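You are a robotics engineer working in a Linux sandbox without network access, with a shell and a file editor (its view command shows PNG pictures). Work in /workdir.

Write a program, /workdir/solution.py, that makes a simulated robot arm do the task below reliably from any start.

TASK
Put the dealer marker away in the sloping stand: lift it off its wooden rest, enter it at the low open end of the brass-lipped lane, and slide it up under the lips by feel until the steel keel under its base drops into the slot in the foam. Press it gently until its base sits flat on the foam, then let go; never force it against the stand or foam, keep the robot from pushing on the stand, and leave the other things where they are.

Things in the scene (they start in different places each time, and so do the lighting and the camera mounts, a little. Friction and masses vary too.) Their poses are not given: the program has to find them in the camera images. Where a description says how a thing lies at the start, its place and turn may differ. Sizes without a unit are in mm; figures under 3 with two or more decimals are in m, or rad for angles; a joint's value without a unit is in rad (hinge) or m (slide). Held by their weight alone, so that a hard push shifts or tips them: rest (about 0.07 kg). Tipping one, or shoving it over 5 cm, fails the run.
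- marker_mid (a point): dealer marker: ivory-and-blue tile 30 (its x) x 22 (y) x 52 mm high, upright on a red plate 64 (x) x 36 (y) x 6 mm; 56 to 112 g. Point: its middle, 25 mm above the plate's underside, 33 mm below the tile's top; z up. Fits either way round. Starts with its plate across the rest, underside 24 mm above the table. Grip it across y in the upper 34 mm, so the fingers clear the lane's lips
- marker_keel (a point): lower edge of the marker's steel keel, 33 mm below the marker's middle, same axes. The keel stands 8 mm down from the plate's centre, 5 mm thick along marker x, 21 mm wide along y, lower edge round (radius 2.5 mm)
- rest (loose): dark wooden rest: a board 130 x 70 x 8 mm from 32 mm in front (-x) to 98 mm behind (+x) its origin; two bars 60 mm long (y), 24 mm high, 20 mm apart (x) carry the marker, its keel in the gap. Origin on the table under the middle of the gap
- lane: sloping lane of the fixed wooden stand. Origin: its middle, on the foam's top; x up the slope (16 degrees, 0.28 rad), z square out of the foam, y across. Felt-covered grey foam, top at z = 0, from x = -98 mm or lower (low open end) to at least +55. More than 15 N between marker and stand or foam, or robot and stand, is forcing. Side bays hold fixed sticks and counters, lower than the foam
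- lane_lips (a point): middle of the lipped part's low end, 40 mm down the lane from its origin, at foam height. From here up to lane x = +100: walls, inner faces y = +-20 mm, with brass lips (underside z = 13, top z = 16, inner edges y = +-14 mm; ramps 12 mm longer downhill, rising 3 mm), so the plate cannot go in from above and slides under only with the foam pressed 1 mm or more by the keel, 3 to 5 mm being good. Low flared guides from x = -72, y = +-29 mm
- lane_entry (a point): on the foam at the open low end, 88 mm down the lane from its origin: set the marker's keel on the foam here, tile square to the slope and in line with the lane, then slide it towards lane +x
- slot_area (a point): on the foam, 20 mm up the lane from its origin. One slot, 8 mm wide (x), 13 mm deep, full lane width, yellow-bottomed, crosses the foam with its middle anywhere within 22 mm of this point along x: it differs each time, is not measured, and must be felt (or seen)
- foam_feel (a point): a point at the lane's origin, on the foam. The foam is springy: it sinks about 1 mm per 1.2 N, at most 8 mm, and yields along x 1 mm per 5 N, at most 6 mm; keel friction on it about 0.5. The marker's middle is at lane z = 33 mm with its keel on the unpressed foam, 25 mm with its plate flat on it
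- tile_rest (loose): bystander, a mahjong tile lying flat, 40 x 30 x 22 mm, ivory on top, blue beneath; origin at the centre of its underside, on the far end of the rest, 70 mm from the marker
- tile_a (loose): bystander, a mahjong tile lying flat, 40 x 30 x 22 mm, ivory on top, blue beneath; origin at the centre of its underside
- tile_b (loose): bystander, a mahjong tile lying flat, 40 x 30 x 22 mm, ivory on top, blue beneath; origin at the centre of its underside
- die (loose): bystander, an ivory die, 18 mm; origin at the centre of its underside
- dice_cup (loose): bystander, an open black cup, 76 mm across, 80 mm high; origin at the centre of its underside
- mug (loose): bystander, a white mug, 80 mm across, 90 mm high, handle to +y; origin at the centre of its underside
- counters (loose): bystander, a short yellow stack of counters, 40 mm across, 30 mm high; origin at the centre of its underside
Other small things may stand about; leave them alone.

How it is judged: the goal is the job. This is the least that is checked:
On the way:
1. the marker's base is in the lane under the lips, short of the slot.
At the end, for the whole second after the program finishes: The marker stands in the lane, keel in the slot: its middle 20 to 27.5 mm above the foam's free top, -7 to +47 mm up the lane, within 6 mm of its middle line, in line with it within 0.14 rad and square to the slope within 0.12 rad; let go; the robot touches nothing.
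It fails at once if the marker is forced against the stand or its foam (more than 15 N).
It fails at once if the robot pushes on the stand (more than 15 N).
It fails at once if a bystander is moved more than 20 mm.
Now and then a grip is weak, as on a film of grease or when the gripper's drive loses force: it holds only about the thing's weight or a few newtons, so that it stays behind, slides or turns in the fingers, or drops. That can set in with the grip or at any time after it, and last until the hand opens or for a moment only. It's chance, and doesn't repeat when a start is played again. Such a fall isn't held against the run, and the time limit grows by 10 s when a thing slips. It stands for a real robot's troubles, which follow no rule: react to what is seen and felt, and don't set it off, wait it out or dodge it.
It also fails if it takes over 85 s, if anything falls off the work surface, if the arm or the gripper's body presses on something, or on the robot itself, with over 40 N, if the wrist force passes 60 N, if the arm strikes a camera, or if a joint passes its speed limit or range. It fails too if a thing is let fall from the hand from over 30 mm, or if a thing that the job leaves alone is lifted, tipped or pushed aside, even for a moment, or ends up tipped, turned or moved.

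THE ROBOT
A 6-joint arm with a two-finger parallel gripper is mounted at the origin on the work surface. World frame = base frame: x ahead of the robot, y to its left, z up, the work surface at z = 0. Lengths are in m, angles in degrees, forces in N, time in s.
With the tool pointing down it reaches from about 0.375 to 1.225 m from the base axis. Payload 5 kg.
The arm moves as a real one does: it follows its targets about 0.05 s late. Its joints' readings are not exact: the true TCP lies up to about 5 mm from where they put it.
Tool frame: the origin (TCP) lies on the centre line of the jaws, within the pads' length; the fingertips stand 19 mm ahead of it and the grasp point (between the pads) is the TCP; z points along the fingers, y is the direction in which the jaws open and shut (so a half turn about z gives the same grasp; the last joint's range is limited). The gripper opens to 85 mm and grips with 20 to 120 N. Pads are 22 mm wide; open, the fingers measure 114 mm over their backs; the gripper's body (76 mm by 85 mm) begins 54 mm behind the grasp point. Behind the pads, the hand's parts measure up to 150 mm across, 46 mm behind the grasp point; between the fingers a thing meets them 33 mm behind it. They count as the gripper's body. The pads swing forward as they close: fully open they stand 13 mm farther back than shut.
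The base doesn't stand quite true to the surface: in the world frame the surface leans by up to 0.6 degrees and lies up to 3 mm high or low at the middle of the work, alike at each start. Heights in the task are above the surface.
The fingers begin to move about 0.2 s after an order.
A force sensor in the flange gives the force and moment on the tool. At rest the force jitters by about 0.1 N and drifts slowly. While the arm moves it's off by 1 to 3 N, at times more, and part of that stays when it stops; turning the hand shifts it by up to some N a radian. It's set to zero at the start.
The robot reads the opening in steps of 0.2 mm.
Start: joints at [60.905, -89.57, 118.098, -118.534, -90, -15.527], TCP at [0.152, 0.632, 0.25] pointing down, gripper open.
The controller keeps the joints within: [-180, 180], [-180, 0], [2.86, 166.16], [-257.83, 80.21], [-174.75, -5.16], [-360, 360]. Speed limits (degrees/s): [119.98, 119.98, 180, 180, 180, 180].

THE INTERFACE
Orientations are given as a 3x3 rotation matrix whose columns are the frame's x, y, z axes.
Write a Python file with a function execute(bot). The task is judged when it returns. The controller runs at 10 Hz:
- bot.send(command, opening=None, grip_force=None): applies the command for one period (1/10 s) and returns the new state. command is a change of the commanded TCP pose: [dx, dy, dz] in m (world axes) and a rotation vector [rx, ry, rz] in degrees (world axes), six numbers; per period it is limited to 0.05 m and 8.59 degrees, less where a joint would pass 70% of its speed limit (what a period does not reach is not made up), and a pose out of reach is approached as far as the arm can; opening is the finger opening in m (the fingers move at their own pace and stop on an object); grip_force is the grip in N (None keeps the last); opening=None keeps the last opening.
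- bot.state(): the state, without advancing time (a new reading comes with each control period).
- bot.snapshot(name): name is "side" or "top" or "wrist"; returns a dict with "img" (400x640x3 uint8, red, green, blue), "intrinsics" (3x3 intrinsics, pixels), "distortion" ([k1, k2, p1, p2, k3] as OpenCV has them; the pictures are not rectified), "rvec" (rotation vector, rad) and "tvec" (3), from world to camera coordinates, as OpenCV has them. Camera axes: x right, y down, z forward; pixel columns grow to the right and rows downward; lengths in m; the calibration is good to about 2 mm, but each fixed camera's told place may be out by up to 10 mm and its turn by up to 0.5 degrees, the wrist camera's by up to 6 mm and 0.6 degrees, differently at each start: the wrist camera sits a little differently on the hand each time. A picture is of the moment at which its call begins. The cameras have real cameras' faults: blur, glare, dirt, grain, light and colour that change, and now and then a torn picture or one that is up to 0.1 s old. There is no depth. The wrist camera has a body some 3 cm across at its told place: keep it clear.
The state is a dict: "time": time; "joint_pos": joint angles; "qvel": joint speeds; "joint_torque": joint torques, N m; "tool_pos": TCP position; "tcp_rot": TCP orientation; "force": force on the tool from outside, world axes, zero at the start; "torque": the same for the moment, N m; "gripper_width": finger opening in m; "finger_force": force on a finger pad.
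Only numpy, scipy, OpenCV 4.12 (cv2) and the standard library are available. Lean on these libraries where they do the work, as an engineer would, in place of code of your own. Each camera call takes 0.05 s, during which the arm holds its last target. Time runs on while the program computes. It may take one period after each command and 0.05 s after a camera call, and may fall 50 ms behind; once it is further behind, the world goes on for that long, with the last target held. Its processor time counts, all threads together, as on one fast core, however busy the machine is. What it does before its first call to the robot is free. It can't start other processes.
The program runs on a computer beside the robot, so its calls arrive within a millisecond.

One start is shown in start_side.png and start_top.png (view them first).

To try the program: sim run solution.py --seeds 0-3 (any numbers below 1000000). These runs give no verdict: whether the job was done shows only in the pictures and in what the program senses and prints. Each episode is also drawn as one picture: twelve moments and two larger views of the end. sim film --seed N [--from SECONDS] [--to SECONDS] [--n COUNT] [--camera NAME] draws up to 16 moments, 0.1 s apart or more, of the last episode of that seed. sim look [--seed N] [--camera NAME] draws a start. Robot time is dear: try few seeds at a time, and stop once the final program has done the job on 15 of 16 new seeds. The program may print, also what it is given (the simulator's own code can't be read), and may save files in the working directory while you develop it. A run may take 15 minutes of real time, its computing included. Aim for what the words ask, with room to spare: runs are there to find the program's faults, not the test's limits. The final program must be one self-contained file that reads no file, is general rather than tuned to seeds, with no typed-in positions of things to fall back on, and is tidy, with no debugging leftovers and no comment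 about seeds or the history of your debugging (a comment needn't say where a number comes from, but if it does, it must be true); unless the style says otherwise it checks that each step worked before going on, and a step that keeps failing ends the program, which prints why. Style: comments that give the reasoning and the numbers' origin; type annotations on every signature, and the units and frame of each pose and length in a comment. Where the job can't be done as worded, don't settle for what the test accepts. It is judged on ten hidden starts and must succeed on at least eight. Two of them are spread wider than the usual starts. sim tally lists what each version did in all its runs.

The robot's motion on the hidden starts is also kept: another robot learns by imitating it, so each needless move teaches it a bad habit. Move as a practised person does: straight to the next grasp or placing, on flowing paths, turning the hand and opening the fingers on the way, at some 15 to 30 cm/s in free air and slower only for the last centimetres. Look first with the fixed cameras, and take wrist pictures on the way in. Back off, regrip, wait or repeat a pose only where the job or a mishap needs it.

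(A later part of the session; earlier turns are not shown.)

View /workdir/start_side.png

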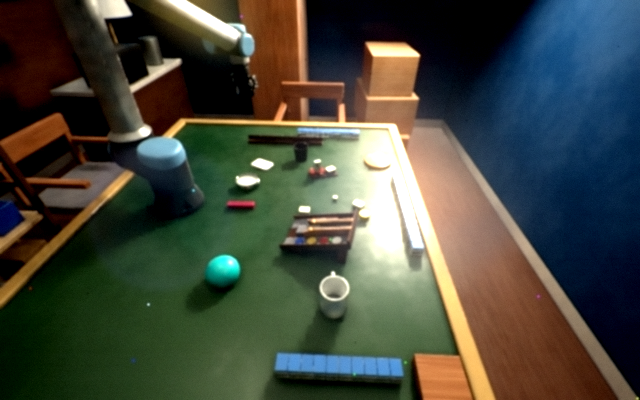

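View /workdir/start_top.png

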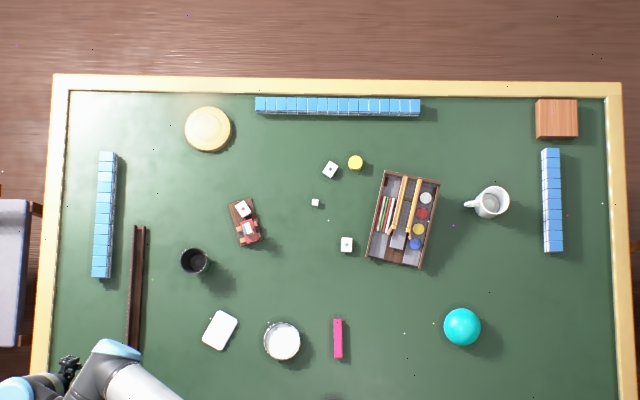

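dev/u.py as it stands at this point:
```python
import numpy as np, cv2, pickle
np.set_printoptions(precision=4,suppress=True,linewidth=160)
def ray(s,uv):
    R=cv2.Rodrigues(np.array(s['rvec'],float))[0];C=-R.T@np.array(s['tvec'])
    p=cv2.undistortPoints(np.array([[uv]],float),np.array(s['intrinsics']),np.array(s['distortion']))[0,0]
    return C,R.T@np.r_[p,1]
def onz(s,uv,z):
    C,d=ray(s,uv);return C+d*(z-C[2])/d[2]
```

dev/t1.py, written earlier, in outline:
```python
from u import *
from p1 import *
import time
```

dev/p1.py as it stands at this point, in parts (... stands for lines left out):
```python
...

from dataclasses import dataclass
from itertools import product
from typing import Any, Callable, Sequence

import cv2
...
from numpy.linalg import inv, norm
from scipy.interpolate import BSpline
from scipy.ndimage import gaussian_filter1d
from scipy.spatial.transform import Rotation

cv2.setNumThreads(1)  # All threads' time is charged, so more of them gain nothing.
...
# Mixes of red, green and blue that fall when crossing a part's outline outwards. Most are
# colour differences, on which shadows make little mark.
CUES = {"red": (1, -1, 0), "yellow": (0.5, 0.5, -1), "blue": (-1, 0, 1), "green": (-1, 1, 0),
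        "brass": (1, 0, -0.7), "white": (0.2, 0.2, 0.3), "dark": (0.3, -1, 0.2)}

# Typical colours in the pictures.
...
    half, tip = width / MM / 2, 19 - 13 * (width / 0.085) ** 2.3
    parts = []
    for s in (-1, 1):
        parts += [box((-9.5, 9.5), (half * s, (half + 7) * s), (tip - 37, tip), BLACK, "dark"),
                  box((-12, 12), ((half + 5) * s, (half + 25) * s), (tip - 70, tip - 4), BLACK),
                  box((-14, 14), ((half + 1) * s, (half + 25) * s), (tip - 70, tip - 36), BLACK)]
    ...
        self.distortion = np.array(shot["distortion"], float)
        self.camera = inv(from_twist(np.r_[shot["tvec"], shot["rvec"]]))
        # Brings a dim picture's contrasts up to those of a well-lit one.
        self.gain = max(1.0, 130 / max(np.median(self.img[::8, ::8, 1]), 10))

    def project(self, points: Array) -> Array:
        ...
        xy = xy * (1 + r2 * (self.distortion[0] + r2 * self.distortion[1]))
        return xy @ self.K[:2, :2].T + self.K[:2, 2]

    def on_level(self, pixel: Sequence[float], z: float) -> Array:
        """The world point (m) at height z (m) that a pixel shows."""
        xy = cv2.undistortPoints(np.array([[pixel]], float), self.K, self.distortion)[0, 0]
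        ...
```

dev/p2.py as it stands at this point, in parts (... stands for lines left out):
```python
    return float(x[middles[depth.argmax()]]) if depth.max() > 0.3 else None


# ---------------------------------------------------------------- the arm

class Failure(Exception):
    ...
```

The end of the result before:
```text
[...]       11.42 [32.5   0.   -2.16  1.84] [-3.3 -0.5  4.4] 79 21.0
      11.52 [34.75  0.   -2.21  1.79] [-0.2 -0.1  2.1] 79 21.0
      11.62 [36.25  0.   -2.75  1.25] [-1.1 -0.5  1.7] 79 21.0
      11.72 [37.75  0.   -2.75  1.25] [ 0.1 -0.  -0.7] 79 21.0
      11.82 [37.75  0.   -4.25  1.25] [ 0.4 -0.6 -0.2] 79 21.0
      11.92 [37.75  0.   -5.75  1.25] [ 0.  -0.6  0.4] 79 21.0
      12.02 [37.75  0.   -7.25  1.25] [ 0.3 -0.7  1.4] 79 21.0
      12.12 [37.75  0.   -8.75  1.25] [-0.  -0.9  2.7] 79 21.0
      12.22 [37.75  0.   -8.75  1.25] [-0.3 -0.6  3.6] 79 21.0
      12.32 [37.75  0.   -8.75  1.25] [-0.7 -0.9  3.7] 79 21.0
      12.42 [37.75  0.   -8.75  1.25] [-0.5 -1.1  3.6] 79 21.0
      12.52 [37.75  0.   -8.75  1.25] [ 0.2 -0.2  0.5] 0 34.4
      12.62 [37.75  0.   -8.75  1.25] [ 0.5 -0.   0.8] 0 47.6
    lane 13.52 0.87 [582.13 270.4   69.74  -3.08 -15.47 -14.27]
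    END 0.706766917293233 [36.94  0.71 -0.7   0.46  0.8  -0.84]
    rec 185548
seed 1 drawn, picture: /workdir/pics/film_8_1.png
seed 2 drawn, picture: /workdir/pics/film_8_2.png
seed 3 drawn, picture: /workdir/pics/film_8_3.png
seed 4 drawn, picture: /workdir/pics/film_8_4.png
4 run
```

```bash
cd /workdir/dev; cat > t2.py <<'E'
from u import *
from p1 import *
from t1 import overlay
ims=[]
for k in (184057,188427,185548):
    l,sh=pickle.load(open(f'../data/r{k}.pkl','rb'))
    s=sh[0][1];v=View(s);T=pose((0.1525,0.6319,0.2503));T[:3,:3]=np.array([[ 0.2346,  0.9721,  0.0001],[ 0.9721, -0.2346,  0.0001],[ 0.0001,  0.    , -1.    ]]);S=finger_model(.0854)
    T2,q=fit(v,T,S,[.005]*3+[1e-4]*3,(22,12,6,3));print(q,v.gain)
    ims.append(overlay(v,T2,S)[740:1200,400:1900])
cv2.imwrite('z.png',np.vstack(ims))
E
python3 t2.py
```

View /workdir/dev/z.png

```text
0.49473684210526314 1.0
0.49019607843137253 1.7333333333333334
0.5196078431372549 1.0
```

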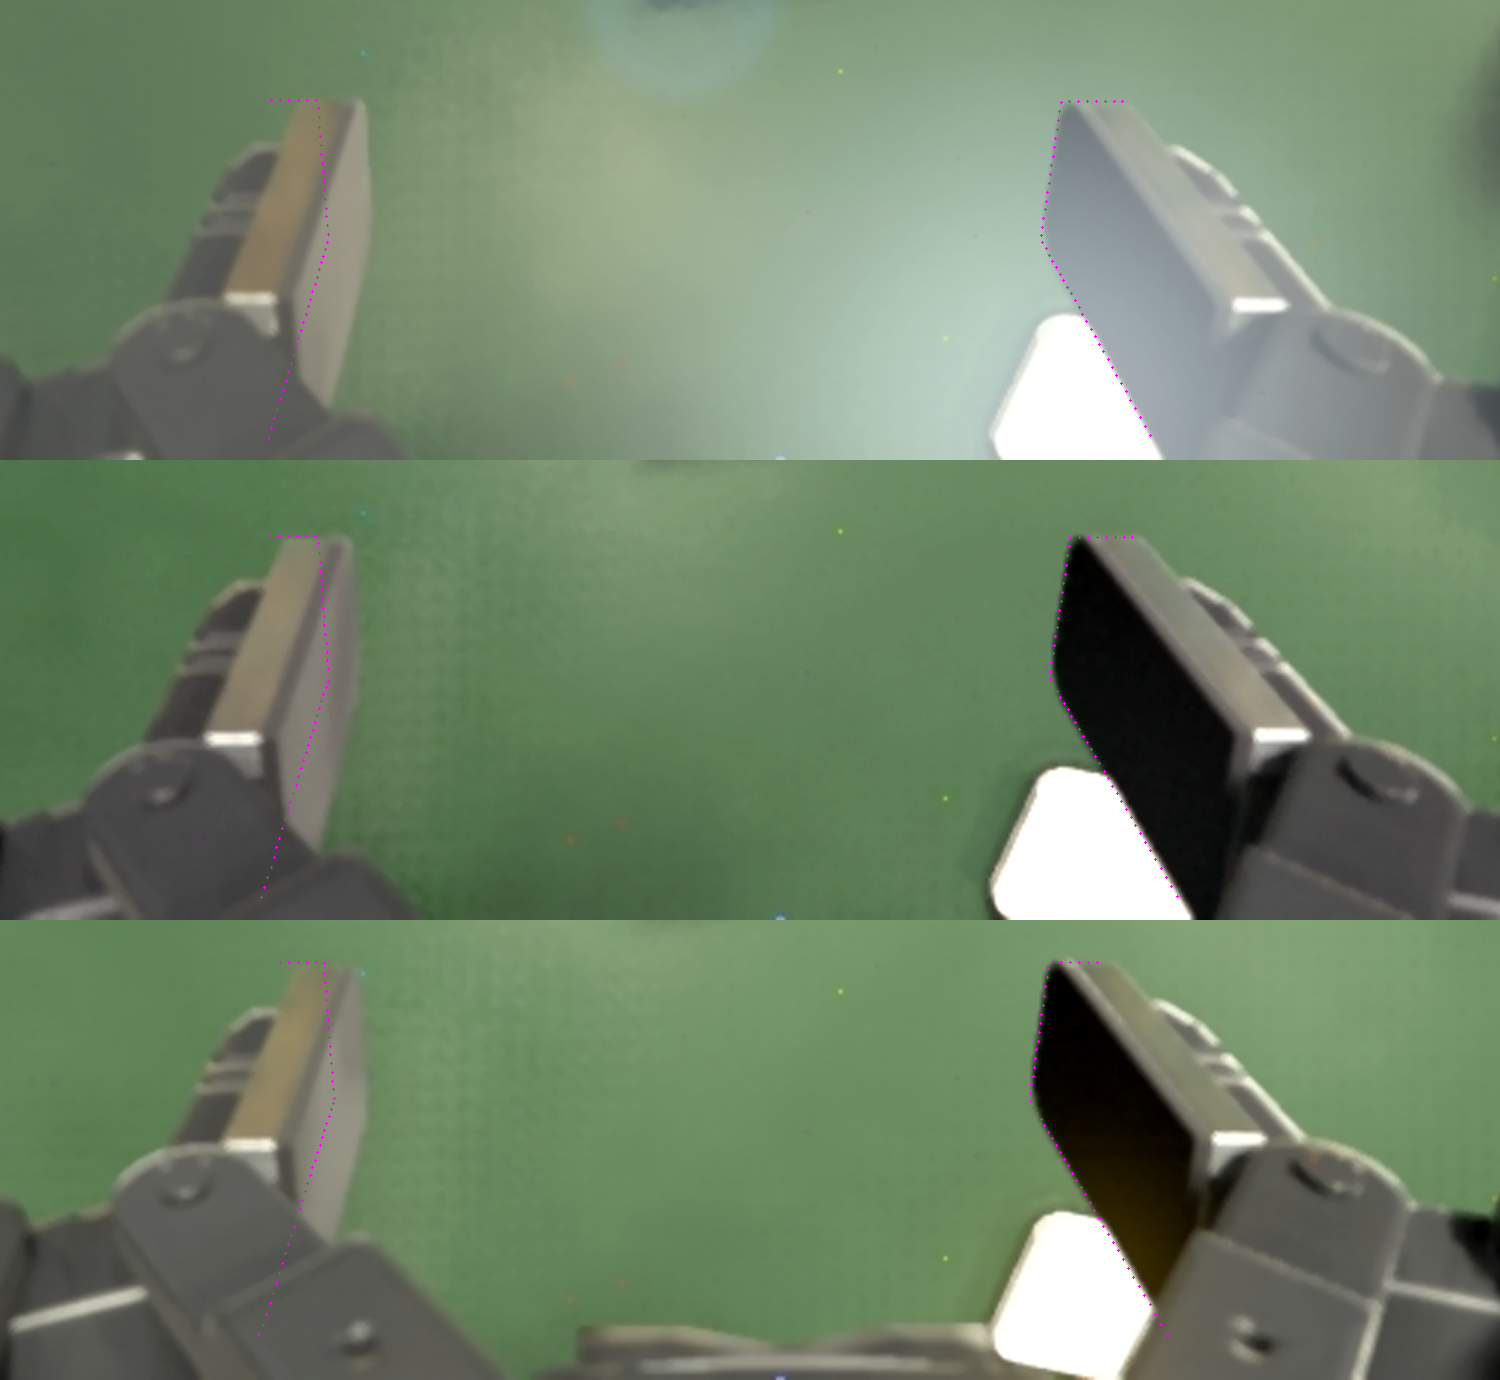

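```bash
cd /workdir/dev; python3 - <<'E'
s=open('p1.py').read()
s=s.replace('"dark": (0.3, -1, 0.2)','"not green": (0.9, -1.6, 0.6)').replace('BLACK, "dark"','BLACK, "not green"')
s=s.replace('''        self.gain =''','''        self.gain =''')
open('p1.py','w').write(s)
s=open('p2.py').read()
a=s.index("# ---------------------------------------------------------------- the arm")
head=s[:a]
body='''# ---------------------------------------------------------------- free space

def column_tops(T: Array, solids: Sequence[Solid]) -> Array:
    """World points (m) every 6 mm on the top of a thing at pose T."""
    low = np.array([s.corners.min(0) for s in solids])
    high = np.array([s.corners.max(0) for s in solids])
    xy = np.array(list(product(*np.linspace(low.min(0), high.max(0), 40).T[:2])))
    over = ((xy[:, None] >= low[:, :2]) & (xy[:, None] <= high[:, :2])).all(2)
    return apply(T, np.c_[xy, np.where(over, high[:, 2], low[:, 2].min()).max(1)])


def clutter(view: View, known: Sequence[tuple[Array, Sequence[Solid]]]) -> Array:
    """World points (m) on the tops of whatever else stands on the felt in the top picture.
    Things over 55 mm across are taken to be as tall as the mug, the others as the counters."""
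    rgb = cv2.blur(view.img, (3, 3)).astype(np.float32)
    green = np.clip(400 * (1 - (rgb[..., 0] + rgb[..., 2] + 10) / (2 * rgb[..., 1] + 10)), 0, 255).astype(np.uint8)
    mask = (green < 0.45 * cv2.medianBlur(green, 61)).astype(np.uint8)
    for T, solids in known:
        outline = cv2.convexHull(np.vstack([uv for uv, _ in view.outlines(T, solids)])).astype(np.int32)
        cv2.fillConvexPoly(mask, outline, 0)
        cv2.polylines(mask, [outline], True, 0, 5)
    mask = cv2.morphologyEx(mask, cv2.MORPH_OPEN, np.ones((3, 3)))
    across = int(0.055 * view.K[0, 0] / view.camera[2, 3])
    tall = cv2.morphologyEx(mask, cv2.MORPH_OPEN, cv2.getStructuringElement(cv2.MORPH_ELLIPSE, (across, across)))
    rows, columns = 2 * np.array(np.nonzero(mask[::2, ::2]))
    return view.on_level(np.c_[columns, rows], np.where(tall[rows, columns], 0.09, 0.03))


def hand_balls(opening: float) -> Array:
    """Balls (x, y, z, radius in m, tool frame) that cover the hand at an opening in m."""
    half = opening / MM / 2
    sides = [ball for s in (-1, 1) for ball in ((-7, s * (half + 4), 14, 5), (7, s * (half + 4), 14, 5),
                                                (0, s * (half + 8), -5, 13), (0, s * (half + 22), -45, 22))]
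    return MM * np.array(sides + [(0, 0, -90, 46), (0, 0, -150, 50), (0, 0, -220, 62), (84, -15, -124, 26)])


def clearance(T: Array, balls: Array, tops: Array) -> float:
    """Least gap (m) between balls carried at pose T and upright columns with these tops."""
    apart = apply(T, balls[:, :3])[:, None] - tops
    apart[..., 2] = np.maximum(apart[..., 2], 0)
    return float((norm(apart, axis=2).min(1, initial=1.0) - balls[:, 3]).min())


# ---------------------------------------------------------------- the arm

class Failure(Exception):
    """The job cannot go on."""


class Mishap(Exception):
    """The marker is not where it should be, or not firmly held; the job can go on."""


FREE_SPEED = 0.28  # m/s
TURN_SPEED = 1.1  # rad/s, well inside the controller's 1.5
ACCELERATION = 0.7  # m/s^2
GRIP_FORCE = 80.0  # N; the foam drags 54 mm below the grasp point, which must not turn the tile
DOWN = pose(roll=np.pi)  # the tool pointing down, its camera on the side away from the robot


def attitude(tool: Array) -> Array:
    """Yaw, pitch and roll (rad) of the tool away from DOWN."""
    return Rotation.from_matrix((tool @ DOWN)[:3, :3]).as_euler("ZYX")


def plan(start: Array, end: Array, via: Sequence[Array], turn: Span) -> list[tuple[Array, float]]:
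    """One TCP pose per period along a smooth path that rounds the points `via` (m), each with
    the way (m) still to go. The hand turns between the shares `turn` of the way; it does so by
    its attitude, so that its yaw never passes a half turn and the last joint never winds up."""
    points = np.array([start[:3, 3], *via, end[:3, 3]])
    degree = min(3, len(points) - 1)
    knots = np.r_[[0] * degree, np.linspace(0, 1, len(points) - degree + 1), [1] * degree]
    path = BSpline(knots, points, degree)(np.linspace(0, 1, 400))
    ds = norm(np.diff(path, axis=0), axis=1) + 1e-7
    way = np.r_[0, np.cumsum(ds)]
    rotation = attitude(end) - attitude(start)
    share = np.clip((way / way[-1] - turn[0]) / (turn[1] - turn[0]), 0, 1)
    share = share ** 2 * (3 - 2 * share)
    bend = norm(np.gradient(np.gradient(path, way, axis=0), way, axis=0), axis=1)
    speed = np.minimum.reduce([np.full(len(way), FREE_SPEED),
                               TURN_SPEED / (abs(rotation).sum() * np.gradient(share, way) + 1e-6),
                               np.sqrt(ACCELERATION / (bend + 1e-6)),
                               0.03 + 3.5 * (way[-1] - way)])  # slower for the last centimetres
    speed[[0, -1]] = 0
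    for order in (range(len(ds)), range(len(ds))[::-1]):  # speeding up, then braking
        for k in order:
            slowest = min(speed[k:k + 2])
            speed[k:k + 2] = np.minimum(speed[k:k + 2], np.sqrt(slowest ** 2 + 2 * ACCELERATION * ds[k]))
    times = np.r_[0, np.cumsum(2 * ds / (speed[1:] + speed[:-1]))]
    ticks = np.linspace(0, times[-1], int(times[-1] / PERIOD) + 2)[1:]
    table = np.c_[path, attitude(start) + share[:, None] * rotation, way[-1] - way]
    rows = np.array([np.interp(ticks, times, column) for column in table.T]).T
    return [(pose(row[:3], *row[3:6]) @ DOWN, row[6]) for row in rows]


class Arm:
    """The robot, driven by whole poses instead of changes of pose."""

    def __init__(self, bot: Any) -> None:
        self.bot = bot
        self.state = bot.state()
        self.target = self.tool()  # the TCP pose last commanded
        self.change = np.zeros(6)  # the last command, a twist
        self.opening: float | None = None  # m, sent with the next command
        self.mount = np.eye(4)  # the wrist camera's true pose in the tool frame
        self.told_mount = np.eye(4)  # and its told one

    def tool(self) -> Array:
        """The TCP's pose as the joints tell it."""
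        T = pose(self.state["tool_pos"])
        T[:3, :3] = self.state["tcp_rot"]
        return T

    @property
    def width(self) -> float:
        """The fingers' opening, m."""
        return self.state["gripper_width"]

    @property
    def weak(self) -> bool:
        """Whether the fingers press with far less than was ordered."""
        return self.state["finger_force"] < 0.4 * GRIP_FORCE

    def step(self, target: Array | None = None) -> None:
        """One period towards a TCP pose, or holding the last one."""
        target = self.target if target is None else target
        self.change = difference(target, self.target)
        self.state = self.bot.send(np.r_[self.change[:3], np.degrees(self.change[3:])], self.opening, GRIP_FORCE)
        self.target = target

    def brake(self) -> None:
        """Come to a stop in mid-move, without a jerk if the move is fast."""
        while norm(self.change[:3]) > 10 * MM:
            self.step(displaced(self.target, 0.5 * self.change))
        self.step()

    def settle(self) -> None:
        """The controller drops what a period did not reach, so count on from where the arm is."""
        self.step()
        if norm(difference(self.tool(), self.target) * (1, 1, 1, 0.1, 0.1, 0.1)) > 3 * MM:
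            self.step()
            self.target = self.tool()

    def open(self, opening: float) -> None:
        """Open the fingers to a width (m) and wait until they are clear of the tile."""
        self.opening = opening
        for _ in range(10):
            self.step()
            if self.width > opening - 0.016:
                return
        raise Failure("the fingers do not open")

    def look(self) -> tuple[View, Array]:
        """A wrist picture, and the TCP's pose that goes with it."""
        view = View(self.bot.snapshot("wrist"))
        tool = view.camera @ inv(self.told_mount)
        view.camera = tool @ self.mount
        return view, tool

    def calibrate(self) -> None:
        """Find the wrist camera's true place from where it sees the fingertips. Its turn of up to
        0.6 degrees is taken as a shift, which is right at the fingers, where it matters."""
        tool, fingers = self.tool(), finger_model(self.width)
        for _ in range(3):
            view = View(self.bot.snapshot("wrist"))
            self.mount = self.told_mount = inv(tool) @ view.camera
            seen, quality = max((fit(view, tool @ pose((0, y, 0)), fingers, [6 * MM] * 3 + [1e-4] * 3, (16, 10, 5, 3))
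                                 for y in (-3 * MM, 3 * MM)), key=itemgetter(1))
            print('calib',quality,to_twist(inv(self.tool())@seen)[:3]*1e3)#DBG
            if quality > 0.6:
                self.mount = inv(seen) @ view.camera
                return
        print("The fingertips do not show clearly; using the wrist camera's told place.")

    def travel(self, goal: Callable[[], Array], via: Sequence[Array] = (), turn: Span = (0, 1),
               watch: Callable[[float], None] | None = None) -> None:
        """Move the TCP to goal(). watch(way to go, m) is called each period and may change the
        goal; the change is blended in without stopping."""
        end = goal()
        path = plan(self.target, end, via, turn)
        eased = correction = np.zeros(6)
        for k, (T, to_go) in enumerate(path + [path[-1]] * 10):
            wanted = difference(goal(), end)
            if k >= len(path) and norm((wanted - correction) * (1, 1, 1, 0.05, 0.05, 0.05)) < 0.7 * MM:
                break
            eased = eased + np.clip(0.6 * (wanted - eased), -BLEND_LIMIT, BLEND_LIMIT)
            correction = correction + 0.75 * (eased - correction)
            self.step(displaced(T, correction))
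            if watch:
                watch(to_go)


# ---------------------------------------------------------------- the job

SLOPE = 0.28  # rad
LANE_HEIGHT = 0.073  # m, of the lane's origin above the table, measured in wrist pictures
REST_HEIGHT = 0.024  # m, of the marker's underside on the rest
KEEL = 8 * MM  # below the plate
HOVER = np.array([-88, 0, 4]) * MM  # lane frame: the keel just above the entry, where feeling begins
TUCKED_X = -72 * MM  # lane x of the keel from which on the lips hold the plate's front end down
SLOT_RANGE = (-8 * MM, 46 * MM)  # lane x within which the keel can drop: the slot's range and half its width
FOAM_STIFFNESS = 1.2 / MM  # N/m
PRESS = 4 * MM  # the middle of the good 3 to 5 mm
FORCE_LIMIT = 10.0  # N; leaves room for one more period's rise below the 15 N that is forcing
WEIGHT = 0.8  # N, of a marker of middling mass

# The TCP in the marker's frame. 46 mm up puts the fingertips at 27 mm: 3 mm inside the zone
# to be gripped, 11 mm above the lips at the end.
GRASP = pose((0, 0, 46 * MM), roll=np.pi)
HALF_TURN = pose(yaw=np.pi)
OPEN = 0.048  # m: 13 mm clear on each side of the tile, yet narrow beside the neighbours

# How far a guess of the marker's pose may be off (twist, its own frame).
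LEVEL = (0.01, 0.01, 0.005, 0.01, 0.01, 0.1)  # standing on the rest
IN_HAND = (0.004, 0.002, 0.004, 0.01, 0.05, 0.015)  # the pads fix all but x, z and pitch
ANYHOW = (0.01, 0.01, 0.01, 0.15, 0.15, 0.15)
SEEN = 0.45  # share of a model's outline that must lie on edges for a fit to count

# The ways the marker comes to lie on a flat surface, worked out from its sizes: on the keel
# and an end of the plate, or on an edge of the plate and one of the tile's top.
STANDING = [pose((0, 0, 7.8 * MM), pitch=s * 0.25) for s in (-1, 1)]
LYING = ([pose((0, 0, 18.6 * MM), roll=s * 1.70) for s in (-1, 1)]
         + [pose((0, 0, 32.3 * MM), pitch=s * 1.89) for s in (-1, 1)])


def either_way(T: Array, like: Array) -> Array:
    """A pose or its half turn about its own z, whichever has its x axis nearer to that of `like`."""
    return T if T[:3, 0] @ like[:3, 0] >= 0 else T @ HALF_TURN


def due(marks: list[float], value: float) -> bool:
    """Whether a falling value has passed the next of the marks, which is then used up."""
    passed = [mark for mark in marks if value <= mark]
    del marks[:len(passed)]
    return bool(passed)


def behind(tool: Array, distance: float) -> Array:
    """The point (m) that far back from the TCP along the fingers."""
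    return tool[:3, 3] - distance * tool[:3, 2]


class Job:
    """What is known of the scene, and the steps of the job."""

    def __init__(self, bot: Any) -> None:
        self.arm = Arm(bot)
        self.arm.calibrate()
        self.marker, self.lane, self.others = self.survey()  # the marker's pose when last standing free
        self.rest = self.marker  # the marker's pose on the rest
        self.held = inv(GRASP)  # the marker's pose in the tool frame
        self.force_zero = np.zeros(3)  # N, world axes
        self.foam = 0.0  # m, lane z at which the keel is felt to meet the foam
        self.slot_sightings: list[float] = []  # m, lane x

    def run(self) -> None:
        first_step = self.pick
        for _ in range(8):
            try:
                first_step()
                if not self.in_the_lane(self.arm.target @ self.held):
                    self.carry()
                self.insert()
                self.release()
                return
            except Mishap as what:
                print(f"At {self.arm.state['time']:.1f} s: {what}.")
                first_step = self.recover
        raise Failure("the marker keeps getting away")

    # ---- seeing

    def survey(self) -> tuple[Array, Array, Array]:
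        """From the top camera: rough poses of the marker and the lane, and the other things' tops."""
        loaded_rest = REST + marker_model(UP)
        for least in (0.6, 0.55, 0.5, 0.4):  # true matches score 0.7 to 0.8 in a clean picture
            view = View(self.arm.bot.snapshot("top"))
            marker, marker_score = find_from_above(view, pose(UP * REST_HEIGHT), loaded_rest)
            lane, lane_score = find_from_above(view, pose(UP * LANE_HEIGHT, pitch=-SLOPE), STAND)
            print('top',marker_score,lane_score,to_twist(marker),to_twist(lane))#DBG
            if min(marker_score, lane_score) > least:
                return marker, lane, clutter(view, [(marker, loaded_rest), (lane, STAND)])
        raise Failure("the top camera does not show the marker and the stand")

    def obstacles(self) -> Array:
        """World points (m) on the tops of all things but the marker."""
        return np.vstack([self.others, column_tops(self.rest, REST), column_tops(self.lane, STAND)])

    def fit_marker(self, view: View, tool: Array, guess: Array, spread: Sequence[float]) -> tuple[Array, float]:
        parts = marker_model(view.eye(guess))
        if self.in_the_lane(guess):
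            parts[1:1] = blockers(inv(guess) @ self.lane, LIPS)  # over the plate, beside the tile
        fingers = blockers(inv(guess) @ tool, finger_model(self.arm.width))
        return fit(view, guess, parts + fingers, spread, (12, 6, 3))

    def refind_marker(self, view: View, tool: Array, guesses: Sequence[Array],
                      spread: Sequence[float]) -> tuple[Array, float]:
        """The best of several fits, run again so that its guess no longer holds it back."""
        T, quality = max((self.fit_marker(view, tool, guess, spread) for guess in guesses), key=itemgetter(1))
        for _ in range(2):
            T, quality = self.fit_marker(view, tool, T, spread)
        return T, quality

    def fit_lane(self, view: View, tool: Array, guess: Array) -> tuple[Array, float]:
        marker = tool @ self.held
        hiders = (blockers(inv(guess) @ marker, marker_model(view.eye(marker)))
                  + blockers(inv(guess) @ tool, finger_model(self.arm.width)))
        T,quality=fit(view, guess, STAND + hiders, (0.01, 0.01, 0.01, 0.005, 0.005, 0.05))#DBG
        print('lane',round(self.arm.state['time'],2),round(quality,2),to_twist(T)*[1e3,1e3,1e3,57.3,57.3,57.3])#DBG
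        return fit(view, guess, STAND + hiders, (0.01, 0.01, 0.01, 0.005, 0.005, 0.05))

    def check_hold(self) -> tuple[View, Array, bool]:
        """Look at the held marker and update its pose in the hand. Returns the picture, the TCP's
        pose, and whether the marker has slipped."""
        for _ in range(2):  # a picture may be torn
            view, tool = self.arm.look()
            expected = tool @ self.held
            T, quality = self.fit_marker(view, tool, expected, IN_HAND)
            moved = to_twist(inv(expected) @ T)
            print('hold',round(self.arm.state['time'],2),round(quality,2),moved*[1e3,1e3,1e3,57.3,57.3,57.3],round(self.arm.width*1e3,1),round(self.arm.state['finger_force']))#DBG
            if quality <= SEEN or norm(moved[:3]) > 3.5 * MM or abs(moved[4]) > 0.08:
                turns = [tool @ pose(pitch=a) @ self.held for a in (-0.25, 0.25)]
                slides = [expected @ pose(UP * z) for z in (-0.02, -0.01, 0.01)]
                T, quality = self.refind_marker(view, tool, [T] + turns + slides, IN_HAND)
                moved = to_twist(inv(expected) @ T)
                print('  again',round(quality,2),moved*[1e3,1e3,1e3,57.3,57.3,57.3])#DBG
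            if quality > SEEN:
                # A picture gives y well, but z and pitch only to some 2 mm and 0.05 rad:
                # short of a real slip, those known from the grasp are better.
                slipped = bool(norm(moved[:3]) > 4.5 * MM or abs(moved[4]) > 0.1)
                self.held = inv(tool) @ T if slipped else self.held @ pose((0, 0.7 * moved[1], 0))
                return view, tool, slipped
        raise Mishap("the marker does not show in the fingers")

    def in_the_lane(self, marker: Array) -> bool:
        """Whether a marker at this pose is upright, with its keel at the lane's foam."""
        T = inv(self.lane) @ marker
        x, y, z = apply(T, -KEEL * UP)
        return -0.105 < x < 0.07 and abs(y) < 0.008 and -0.016 < z < 0.012 and T[2, 2] > 0.9

    # ---- picking up and carrying

    def pick(self) -> None:
        """Fly to the marker on its rest and grip it."""
        rough = self.marker
        try:
            self.grip(GRASP, LEVEL, scenery=REST)
        finally:
            # The top camera's error is much the same everywhere on the table.
            error = np.r_[(self.marker - rough)[:2, 3], 0]
            self.lane = displaced(self.lane, np.r_[error, 0, 0, 0])
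            self.others = self.others + error
            self.rest = self.marker

    def grip(self, grasp: Array, spread: Sequence[float], opening: float = OPEN,
             way_out: Sequence[Array] = (), scenery: Sequence[Solid] = ()) -> None:
        """Bring the TCP to `grasp` (marker's frame), first by the points `way_out` (m), correcting
        by wrist pictures on the way in, and grip. `scenery` (marker's frame) helps to spot it."""
        arm = self.arm
        marks, seen = [0.17, 0.11, 0.07, 0.03], []

        def watch(to_go: float) -> None:
            if due(marks, to_go):
                view, tool = arm.look()
                guess = self.marker
                if scenery and not seen:
                    guess, _ = match(view, turned(guess, (-5, 0, 5)), [*scenery, *marker_model(view.eye(guess))], 64, 4)
                T, quality = self.fit_marker(view, tool, guess, spread)
                print('pick',round(to_go,3),round(quality,2),to_twist(T)*[1e3,1e3,1e3,57.3,57.3,57.3])#DBG
                if quality > SEEN:
                    seen.append(T)
                    self.marker = median_pose(seen[-3:]) if len(seen) > 2 else T
                if to_go < 0.07 and not seen:
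                    raise Mishap("the marker does not show on the way in")
            if to_go < 0.007:
                arm.opening = 0.0  # the fingers start 0.2 s later, as the hand arrives

        arm.opening = opening
        via = [*way_out, *(behind(self.marker @ grasp, d) for d in (0.15, 0.09, 0.04))]
        arm.travel(lambda: self.marker @ grasp, via, (0.2 if way_out else 0, 0.8), watch)
        self.close()

    def close(self) -> None:
        """Shut the fingers on the marker as it stands."""
        arm = self.arm
        arm.opening = 0.0
        self.held = inv(arm.target) @ self.marker
        self.held[1, 3] = 0  # the pads centre it
        for _ in range(12):
            before = arm.width
            arm.step()
            if arm.state["finger_force"] > 2 and abs(arm.width - before) < 1 * MM:
                break
        if arm.width < 0.018:
            raise Mishap("the fingers missed the tile")
        if arm.weak:
            raise Mishap("the grip is weak")

    def way_over(self, end: Array, lead: Array, least: float) -> list[Array]:
        """Points (m) that take the held marker straight up, level over all that is in its way,
        and down to the TCP pose `end` from the direction `lead`, for at least `least` m."""
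        start, stop = self.arm.target[:3, 3], end[:3, 3]
        tops = self.obstacles()
        line = np.linspace(start[:2], stop[:2], 30)
        near = cdist(tops[:, :2], line).min(1) < 0.045  # the plate's corners reach 37 mm
        height = tops[near, 2].max(initial=0.03) + 0.054 + 0.025  # keel below the TCP, and room to spare
        over = stop + lead * max(least, (max(height, start[2] + 0.03) - stop[2]) / lead[2])
        lifted = np.r_[start[:2], over[2]]
        along = (over - lifted) * min(0.05 / (norm(over - lifted) + 1e-6), 0.35)
        return [(start + lifted) / 2, lifted, lifted + along, over - along, over, (over + stop) / 2]

    def carry(self) -> None:
        """Lift the marker and bring its keel to just above the lane's entry."""
        arm = self.arm
        start = arm.target[:3, 3]
        lift_marks, marks, seen = [-0.012], [0.14, 0.095, 0.05, 0.02], []
        width = arm.width

        def watch(to_go: float) -> None:
            nonlocal width
            if arm.width < 0.017:
                raise Mishap("the marker fell from the fingers")
            lane_due, slipped = due(marks, to_go), False
            # The opening changes a little when the grip fades or the tile nears the fingertips.
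            if due(lift_marks, start[2] - arm.tool()[2, 3]) or lane_due or abs(arm.width - width) > 0.5 * MM:
                width = arm.width
                view, tool, slipped = self.check_hold()
                if lane_due:
                    guess = self.lane if seen else match(view, [self.lane], STAND, 48, 4)[0]
                    T, quality = self.fit_lane(view, tool, guess)
                    if quality > SEEN:
                        seen.append(T)
                        self.lane = median_pose(seen[-3:]) if len(seen) > 2 else T
                    if to_go < 0.05 and not seen:
                        raise Mishap("the lane does not show on the way in")
            # Farther on, the lane is the nearest safe place to take a new grip.
            if (slipped or arm.weak) and self.near_pick_place():
                raise Mishap("the grip gave way at the lift")

        via = self.way_over(self.tool_for(HOVER), self.lane[:3, 2], 0.055)
        arm.travel(lambda: self.tool_for(HOVER), via, (0.15, 0.8), watch)

        # One still moment: the sharpest picture of the lane, and the force's zero at this attitude.
        view, tool, _ = self.check_hold()
        T, quality = self.fit_lane(view, tool, self.lane)
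        if quality > SEEN and norm((T - self.lane)[:3, 3]) < 4 * MM:
            self.lane = T
        arm.step(self.tool_for(HOVER))
        self.force_zero, self.foam = np.array(arm.state["force"]), 0.0
        off = to_twist(GRASP @ either_way(self.held, np.eye(4)))
        if norm(off[:3]) > 10 * MM or abs(off[4]) > 0.1:
            raise Mishap("the marker has shifted in the fingers")

    def near_pick_place(self) -> bool:
        """Whether the hand is still above where it took the marker."""
        return norm((self.arm.target - self.marker @ inv(self.held))[:2, 3]) < 0.03

    # ---- in the lane

    def tool_for(self, keel: Array, nose: float = 0) -> Array:
        """The TCP pose that puts the held marker's keel at a point (m, lane frame), in line with
        the lane and its front end `nose` rad down. A marker that has turned in the fingers is
        made up for only so far, since a loose one would just hang plumb."""
        turn = to_twist(GRASP @ either_way(self.held, np.eye(4)))[4]
        T = self.lane @ pose(pitch=np.clip(nose - turn, -0.2, 0.2)) @ GRASP
        T[:3, 3] += apply(self.lane, keel) - apply(T @ self.held, -KEEL * UP)
        return T

    def keel(self, tool: Array) -> Array:
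        """The held marker's keel (m, lane frame) with the TCP at this pose."""
        return apply(inv(self.lane) @ tool @ self.held, -KEEL * UP)

    def force(self) -> Array:
        """The force (N) on the marker, in the lane's axes."""
        return self.lane[:3, :3].T @ (self.arm.state["force"] - self.force_zero)

    def feel(self, keel: Array) -> Array:
        """One guarded period towards a keel point (m, lane frame), which gives way sideways to a
        wall's push. Returns the force (N, lane axes)."""
        if self.arm.weak:
            raise Mishap("the grip has gone weak")
        self.arm.step(self.tool_for(keel))
        force = self.force()
        print('  %.2f'%self.arm.state['time'],np.r_[keel,self.foam]*1e3,force.round(1),round(self.arm.state['finger_force']),round(self.arm.width*1e3,1))#DBG
        if norm(force) > FORCE_LIMIT:
            self.arm.step(self.tool_for(self.keel(self.arm.tool()) + 0.2 * MM * force))
            raise Mishap("the marker catches")
        keel[1] += 0.15 * MM * (force[1] - np.clip(force[1], -1.5, 1.5))  # less than 1.5 N may be noise
        return force

    def learn_foam(self, force: Array, gain: float) -> None:
        """Move the foam's height towards what its push (N, lane axes) says."""
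        expected = max(self.foam - self.keel(self.arm.tool())[2], 0)
        self.foam += gain * np.clip(max(force[2], 0) / FOAM_STIFFNESS - expected, -2 * MM, 2 * MM)
        if self.foam < -4.5 * MM:  # lower than the pictures can be wrong by
            raise Mishap("the marker gives way instead of the foam")

    def insert(self) -> None:
        """Press the keel into the foam, slide it up to the slot and seat it; once more, back down
        the lane, if the slot was missed."""
        keel = self.keel(self.arm.target)
        passed = bool(self.slot_sightings) and keel[0] > np.median(self.slot_sightings)
        for heading in (-1, 1) if passed else (1, -1):
            self.press(keel)
            while self.slide(keel, heading):
                if self.seat(keel, heading):
                    return
        raise Failure("no slot can be felt")

    def press(self, keel: Array) -> None:
        """Lower the keel point (m, lane frame) until the foam is pressed enough to pass the lips."""
        for _ in range(20):
            keel[2] = max(keel[2] - 2 * MM, self.foam - PRESS)
            force = self.feel(keel)
            self.learn_foam(force, 0.5)
            if keel[2] < self.foam - PRESS + 1 * MM and force[2] > 0.7 * PRESS * FOAM_STIFFNESS:
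                return
        raise Mishap("the foam cannot be pressed")

    def slide(self, keel: Array, heading: int) -> bool:
        """Slide the keel point (m, lane frame) up (+1) or down (-1) the lane. True when the foam's
        push ends, as it does over the slot; False at the end of the slot's range."""
        stride, unwatched = 0.0, 0
        while keel[0] < SLOT_RANGE[1] if heading > 0 else keel[0] > SLOT_RANGE[0]:
            # 5 cm/s until the slot is near, then 1.5 cm/s, at which its far wall adds under 8 N a period.
            if self.slot_sightings:
                plain = abs(np.median(self.slot_sightings) - keel[0]) - 7 * MM
            else:
                plain = SLOT_RANGE[0] - keel[0]
            stride = min(stride + 2 * MM, np.clip(0.6 * plain, 1.5 * MM, 5 * MM))
            keel[0] += heading * stride
            keel[2] = self.foam - PRESS
            force = self.feel(keel)
            if keel[0] > SLOT_RANGE[0] and (force[2] < 1.8 or -heading * force[0] > 7):
                return True
            if plain > 2 * stride or keel[0] < SLOT_RANGE[0] or force[2] > 3.5:
                self.learn_foam(force, 0.25)
            unwatched += 1 if force[2] > 2.5 else 3  # a fading push may be a slip
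            if unwatched >= 5 and (plain > 6 * MM or not self.slot_sightings):
                unwatched = 0
                self.watch_slide(keel[0])
        return False

    def watch_slide(self, x: float) -> None:
        """Check the hold, and look for the slot ahead of the plate, whose keel is at lane x (m)."""
        view, tool, slipped = self.check_hold()
        if slipped:
            raise Mishap("the marker slips in the fingers")
        lane, quality = self.fit_lane(view, tool, self.lane)
        slot = find_slot(view, lane, x + 0.036) if quality > SEEN else None
        print('slot',slot)#DBG
        if slot is not None:
            self.slot_sightings.append(slot)

    def seat(self, keel: Array, heading: int) -> bool:
        """Lower the keel point (m, lane frame) into the slot until the plate presses on the foam.
        False if the foam pushes back too soon, so that the keel must still be on top of it."""
        # The push ends as the keel's round edge rolls over the slot's rim, some 2.5 mm short of its middle.
        to_middle = 2.5 * MM if -heading * self.force()[0] < 3 else 0.0
        for _ in range(12):
            keel[0] += heading * to_middle / 2
            to_middle /= 2
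            keel[2] -= 1.5 * MM
            force = self.feel(keel)
            keel[0] += 0.2 * MM * (force[0] - np.clip(force[0], -1, 1))  # the foam yields 0.2 mm per N
            depth = self.foam - self.keel(self.arm.tool())[2]
            if depth < KEEL - 0.5 * MM and force[2] > 5.5:
                return False
            if depth > KEEL + 1 * MM and force[2] > 2.2:
                return True
            if depth > KEEL + 5 * MM:
                break
        raise Mishap("the plate cannot be pressed onto the foam")

    def release(self) -> None:
        """Let go, see that the marker has stayed down, and draw the hand away."""
        arm = self.arm
        arm.open(OPEN)
        self.marker = arm.target @ self.held
        if self.see_loose_marker() and self.height_in_lane() > KEEL / 2:
            raise Mishap("the keel is not in the slot")
        away = arm.target @ pose(-0.06 * UP)
        arm.travel(lambda: away)
        print("The marker is seated in the lane.")

    def height_in_lane(self) -> float:
        """Of the free marker's plate above the foam, m: 0 when seated, 7 mm on its keel."""
        print('free',to_twist(inv(self.lane) @ self.marker)*[1e3,1e3,1e3,57.3,57.3,57.3])#DBG
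        return float((inv(self.lane) @ self.marker)[2, 3])

    # ---- after a mishap

    def see_loose_marker(self) -> bool:
        """Update the pose of the marker that has just been let go, if it is still about there."""
        guess, spread = self.marker, ANYHOW
        if self.in_the_lane(guess):  # walls and lips keep it square
            x = apply(inv(self.lane) @ guess, -KEEL * UP)[0]
            guess, spread = either_way(self.lane @ pose((x, 0, KEEL / 2)), guess), (0.01, 0.002, 0.005, 0.02, 0.02, 0.03)
        for shifts in ((0,), (-0.024, -0.012, 0, 0.012, 0.024)):
            view, tool = self.arm.look()
            T, quality = self.refind_marker(view, tool, [guess @ pose((x, 0, 0)) for x in shifts], spread)
            print('loose',round(quality,2))#DBG
            if quality > 0.55:
                self.marker = T
                return True
        return False

    def recover(self) -> None:
        """Get a good grip on the marker again, wherever it is now."""
        arm = self.arm
        arm.brake()
        if arm.opening == 0.0:
            try:
                if arm.width < 0.017:
                    raise Mishap("the fingers are empty")
                self.check_hold()
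                if self.in_the_lane(arm.target @ self.held):
                    self.tuck()
                elif self.near_pick_place():
                    back = self.marker @ inv(self.held)
                    arm.travel(lambda: back)
                else:
                    return
            except Mishap as what:
                print(f"  Then {what}.")
            if not self.near_pick_place():
                self.marker = arm.target @ self.held
            arm.open(OPEN)
        found = self.see_loose_marker()
        if found and self.in_the_lane(self.marker):
            self.regrip_in_lane()
        elif found and self.marker[2, 2] > 0.95 and self.near_pick_place():
            grasp = either_way(self.marker @ GRASP, arm.target)
            arm.travel(lambda: grasp)
            self.close()
        else:
            self.fetch()

    def tuck(self) -> None:
        """Ease the plate's front end under the lips. At the open end a marker that is let go falls
        over down the slope; under the lips it stands. Nose down, it gets there with the keel only
        grazing the foam, which takes next to no grip."""
        arm = self.arm
        for _ in range(4):
            keel = self.keel(arm.target)
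            if keel[0] > TUCKED_X - 3 * MM:
                return
            keel[1:] = 0
            arm.travel(lambda: self.tool_for(keel, 0.12))
            while keel[0] < TUCKED_X + 3 * MM and norm(self.force()) < 6:
                keel[0] += 3 * MM
                arm.step(self.tool_for(keel, 0.12))
            self.check_hold()

    def regrip_in_lane(self) -> None:
        """Grip the marker afresh where it stands. The hand keeps to the lane's middle line, so that
        the closing fingers cannot squeeze the plate against a wall."""
        arm = self.arm
        x = (inv(self.lane) @ self.marker)[0, 3]
        z = -1 * MM if self.height_in_lane() < KEEL / 2 else KEEL - 1 * MM  # its weight sinks the foam 1 mm
        square = self.lane @ pose((x, 0, z))
        self.marker = either_way(square, self.marker)
        arm.travel(lambda: square @ GRASP)
        arm.step()
        self.force_zero, self.foam = arm.state["force"] - WEIGHT * UP, 0.0
        self.close()

    def fetch(self) -> None:
        """Find the fallen marker and grip it; if it lies on its side, stand it up first."""
        arm = self.arm
        self.marker = self.search()
        grasp, opening = self.choose_grasp()
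        upright = abs(to_twist(inv(GRASP) @ either_way(grasp, GRASP))[3:]).max() < 0.01
        self.grip(grasp, ANYHOW, opening)
        if not upright:
            self.marker = self.choose_standing_place()
            end = displaced(self.marker @ inv(self.held), np.r_[2 * MM * UP, 0, 0, 0])
            arm.travel(lambda: end, self.way_over(end, UP, 0.09), (0.25, 0.75))
            arm.open(opening)
            way_out = [behind(arm.target, 0.04), behind(arm.target, 0.08) + 0.03 * UP]
            self.grip(inv(self.marker) @ either_way(self.marker @ GRASP, DOWN), ANYHOW, way_out=way_out)

    def search(self) -> Array:
        """The pose of the marker, which lies somewhere near where it was last known to be."""
        arm = self.arm
        place = self.marker[:2, 3]
        for aside in (0, 0.06, -0.06):
            above = pose((place[0] - 0.02, place[1] + aside, 0.19)) @ DOWN
            arm.travel(lambda: above, [arm.target[:3, 3] + 0.04 * UP], (0.3, 1))
            arm.settle()
            view, tool = arm.look()
            grounds = [pose((*place, self.rest[2, 3] - REST_HEIGHT))]
            lies = [ground @ lie for ground in grounds for lie in STANDING + LYING] + [pose((*place, self.rest[2, 3]))]
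            x, y, _ = apply(inv(self.lane), np.r_[place, self.lane[2, 3]])
            if abs(y) < 0.15 and -0.2 < x < 0.15:
                lies += [self.lane @ pose((x, y, -5 * MM)) @ lie for lie in STANDING + LYING]
            found = []
            for T in lies:
                T, _ = match(view, turned(T, np.arange(0, 360, 15)), marker_model(view.eye(T)), 150, 3)
                T, _ = match(view, turned(T, np.arange(-20, 21, 10)), marker_model(view.eye(T)), 12, 2)
                T, quality = self.refind_marker(view, tool, [T], ANYHOW)
                _, likeness = match(view, [T], marker_model(view.eye(T)), 2, 2)
                print('  cand',round(quality,2),round(likeness,2),T[:3,3]*1e3,T[2,:3])#DBG
                found.append((T, quality * likeness))
            T, score = max(found, key=itemgetter(1))
            if score > 0.35:
                return T
        raise Failure("the fallen marker cannot be found")

    def room(self, tool: Array, opening: float, tops: Array) -> float:
        """Least gap (m) between the hand at this pose and the table or the things on it."""
        balls = hand_balls(opening)
        table = (apply(tool, balls[:, :3])[:, 2] - balls[:, 3]).min() - (self.rest[2, 3] - REST_HEIGHT)
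        return min(table, clearance(tool, balls, tops))

    def choose_grasp(self) -> tuple[Array, float]:
        """A TCP pose (marker's frame) and opening (m) for the fallen marker: the usual one if there
        is room, else across either pair of the tile's faces, leaning towards its top."""
        tops = self.obstacles()
        tops = tops[norm(tops[:, :2] - self.marker[:2, 3], axis=1) < 0.35]
        options = []
        for yaw, lean, back in product(np.arange(4) * np.pi / 2, np.radians(np.arange(-70, 71, 10)), (0, 5, 10, 15)):
            across_y = abs(np.cos(yaw)) > 0.5
            grasp = GRASP @ pose(yaw=yaw, pitch=lean) @ pose(-back * MM * UP)
            opening = OPEN - 0.006 if across_y else OPEN + 0.002
            tool = self.marker @ grasp
            tilt = np.arccos(-tool[2, 2])
            if tilt < 0.95:
                gap = min(self.room(tool @ pose(-d * UP), opening, tops) for d in (0, 0.03))
                usual = across_y and abs(lean) < 0.01 and back <= 5
                worth = min(gap, 5 * MM) / MM + 4 * usual - 0.1 * back - max(tilt, abs(lean)) - 0.2 * abs(attitude(tool)[0])
                options.append((worth, gap, grasp, opening))
        if not options or max(options, key=itemgetter(0))[1] < -3 * MM:  # the balls are a generous cover
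            raise Failure("the fallen marker lies where the fingers cannot get at it")
        print('grasp',max(options, key=itemgetter(0)))#DBG
        return max(options, key=itemgetter(0))[2:]

    def choose_standing_place(self) -> Array:
        """A pose near by in which the held marker can stand on the felt, with room for the hand."""
        tops = self.obstacles()
        tops = tops[norm(tops[:, :2] - self.marker[:2, 3], axis=1) < 0.45][::3]
        options = []
        for dx, dy in product(np.arange(-0.12, 0.13, 0.04), repeat=2):
            spot = np.r_[self.marker[:2, 3] + (dx, dy), self.rest[2, 3] - REST_HEIGHT]
            if clearance(pose(spot), np.array([[0, 0, 0, 0.055]]), tops) < 0:
                continue
            for yaw, lie in product(np.arange(12) * np.pi / 6, STANDING):
                T = pose(spot, yaw) @ lie
                tool = T @ inv(self.held)
                # The wrist must stay outside the 0.375 m that the arm cannot reach into.
                if -tool[2, 2] > 0.45 and norm(behind(tool, 0.25)[:2]) > 0.42 and norm(spot[:2]) > 0.45:
                    turn = abs(attitude(tool) - attitude(self.arm.target)).sum() + abs(attitude(tool)).sum()
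                    options.append((min(self.room(tool, OPEN, tops), 0.02) / MM - turn - 10 * np.hypot(dx, dy), T))
        if not options:
            raise Failure("there is no room to stand the marker up")
        print('place',max(options, key=itemgetter(0)))#DBG
        return max(options, key=itemgetter(0))[1]


def execute(bot: Any) -> None:
    try:
        Job(bot).run()
    except Failure as why:
        print(f"Stopped: {why}.")
'''
body=body.replace('DOWN = pose(roll=np.pi)','BLEND_LIMIT = np.array([0.01] * 3 + [0.05] * 3)  # twist per period by which a changed goal may bend a move\nDOWN = pose(roll=np.pi)')
open('p2.py','w').write(head+body)
s=open('p1.py').read()
s=s.replace("from typing","from operator import itemgetter\nfrom typing").replace("from scipy.spatial.transform","from scipy.spatial.distance import cdist\nfrom scipy.spatial.transform")
a=s.index("    def on_level");b=s.index("    def eye")
s=s[:a]+'''    def on_level(self, pixels: Array, z: float | Array) -> Array:
        """The world points (m) at height z (m) that pixels show."""
        xy = cv2.undistortPoints(np.array(pixels, float).reshape(-1, 1, 2), self.K, self.distortion)[:, 0]
        rays = np.c_[xy, np.ones(len(xy))] @ self.camera[:3, :3].T
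        return self.camera[:3, 3] + rays * ((z - self.camera[2, 3]) / rays[:, 2])[:, None]

'''+s[b:]
open('p1.py','w').write(s)
E
cat > mk.sh <<'E'
cd /workdir/dev; cat p1.py p2.py > full.py; cat full.py rec.py > run.py; grep -v '#DBG' full.py > ../solution.py
E
sh mk.sh; cat > t2.py <<'E'
from u import *
from full import *
import glob,time
ims=[]
for f in sorted(glob.glob('../data/r*.pkl')):
    l,sh=pickle.load(open(f,'rb'))
    class B:
        def state(s): return dict(tool_pos=np.array((0.1525,0.6319,0.2503)),tcp_rot=Rotation.from_matrix([[ 0.2346,  0.9721,  0.0001],[ 0.9721, -0.2346,  0.0001],[ 0.0001,  0.    , -1.    ]]).as_matrix(),gripper_width=.0854)
        def snapshot(s,n): return [x for m,x,_ in sh if m==n][0]
    t=time.process_time();j=Job(B());print(time.process_time()-t,len(j.others))
    v=View(B().snapshot('top'));im=v.img[...,::-1].copy()
    P=j.obstacles()
    for (u_,w),p in zip(v.project(P).astype(int),P):
        if 0<=u_<640 and 0<=w<400: im[w,u_]=(0,0,255) if p[2]>.06 else (255,0,255)
    ims.append(im)
cv2.imwrite('m.png',np.vstack([np.hstack(ims[:2]),np.hstack(ims[2:4])]))
E
python3 t2.py
```

View /workdir/dev/m.png

```text
calib 0.9032258064516129 [-4.3936 -3.441  -0.9434]
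top 0.7951197624206543 0.7491354942321777 [ 0.5777  0.3276  0.024   0.      0.     -0.3491] [ 0.6299 -0.1599  0.073   0.0367 -0.2784  0.2601]
0.491551286 4470
calib 0.717391304347826 [-6.4657  1.4887  0.4606]
top 0.8334495425224304 0.7497521638870239 [ 0.5557 -0.1882  0.024   0.      0.     -0.6283] [ 0.5613  0.3035  0.073  -0.0367 -0.2784 -0.2601]
0.5231296190000001 4961
calib 0.8494623655913979 [-0.9656  0.7541  4.6008]
top 0.7792531847953796 0.7502560019493103 [ 0.5069 -0.1169  0.024   0.      0.      0.2269] [ 0.5736  0.2759  0.073  -0.0367 -0.2784 -0.2601]
0.43896237299999985 4159
calib 0.9139784946236559 [-5.0813  2.5196 -1.4012]
top 0.7724653482437134 0.715189516544342 [ 0.5731 -0.093   0.024   0.      0.      0.1571] [ 0.6193  0.101   0.073  -0.0415 -0.2779 -0.2948]
0.4236661549999998 4166
calib 0.8571428571428571 [-1.7857  0.8687 -2.2301]
top 0.7988306879997253 0.7732275128364563 [ 0.6422  0.0902  0.024   0.      0.     -0.1571] [ 0.5205 -0.2365  0.073   0.0098 -0.2799  0.0694]
0.515233603 4766
```

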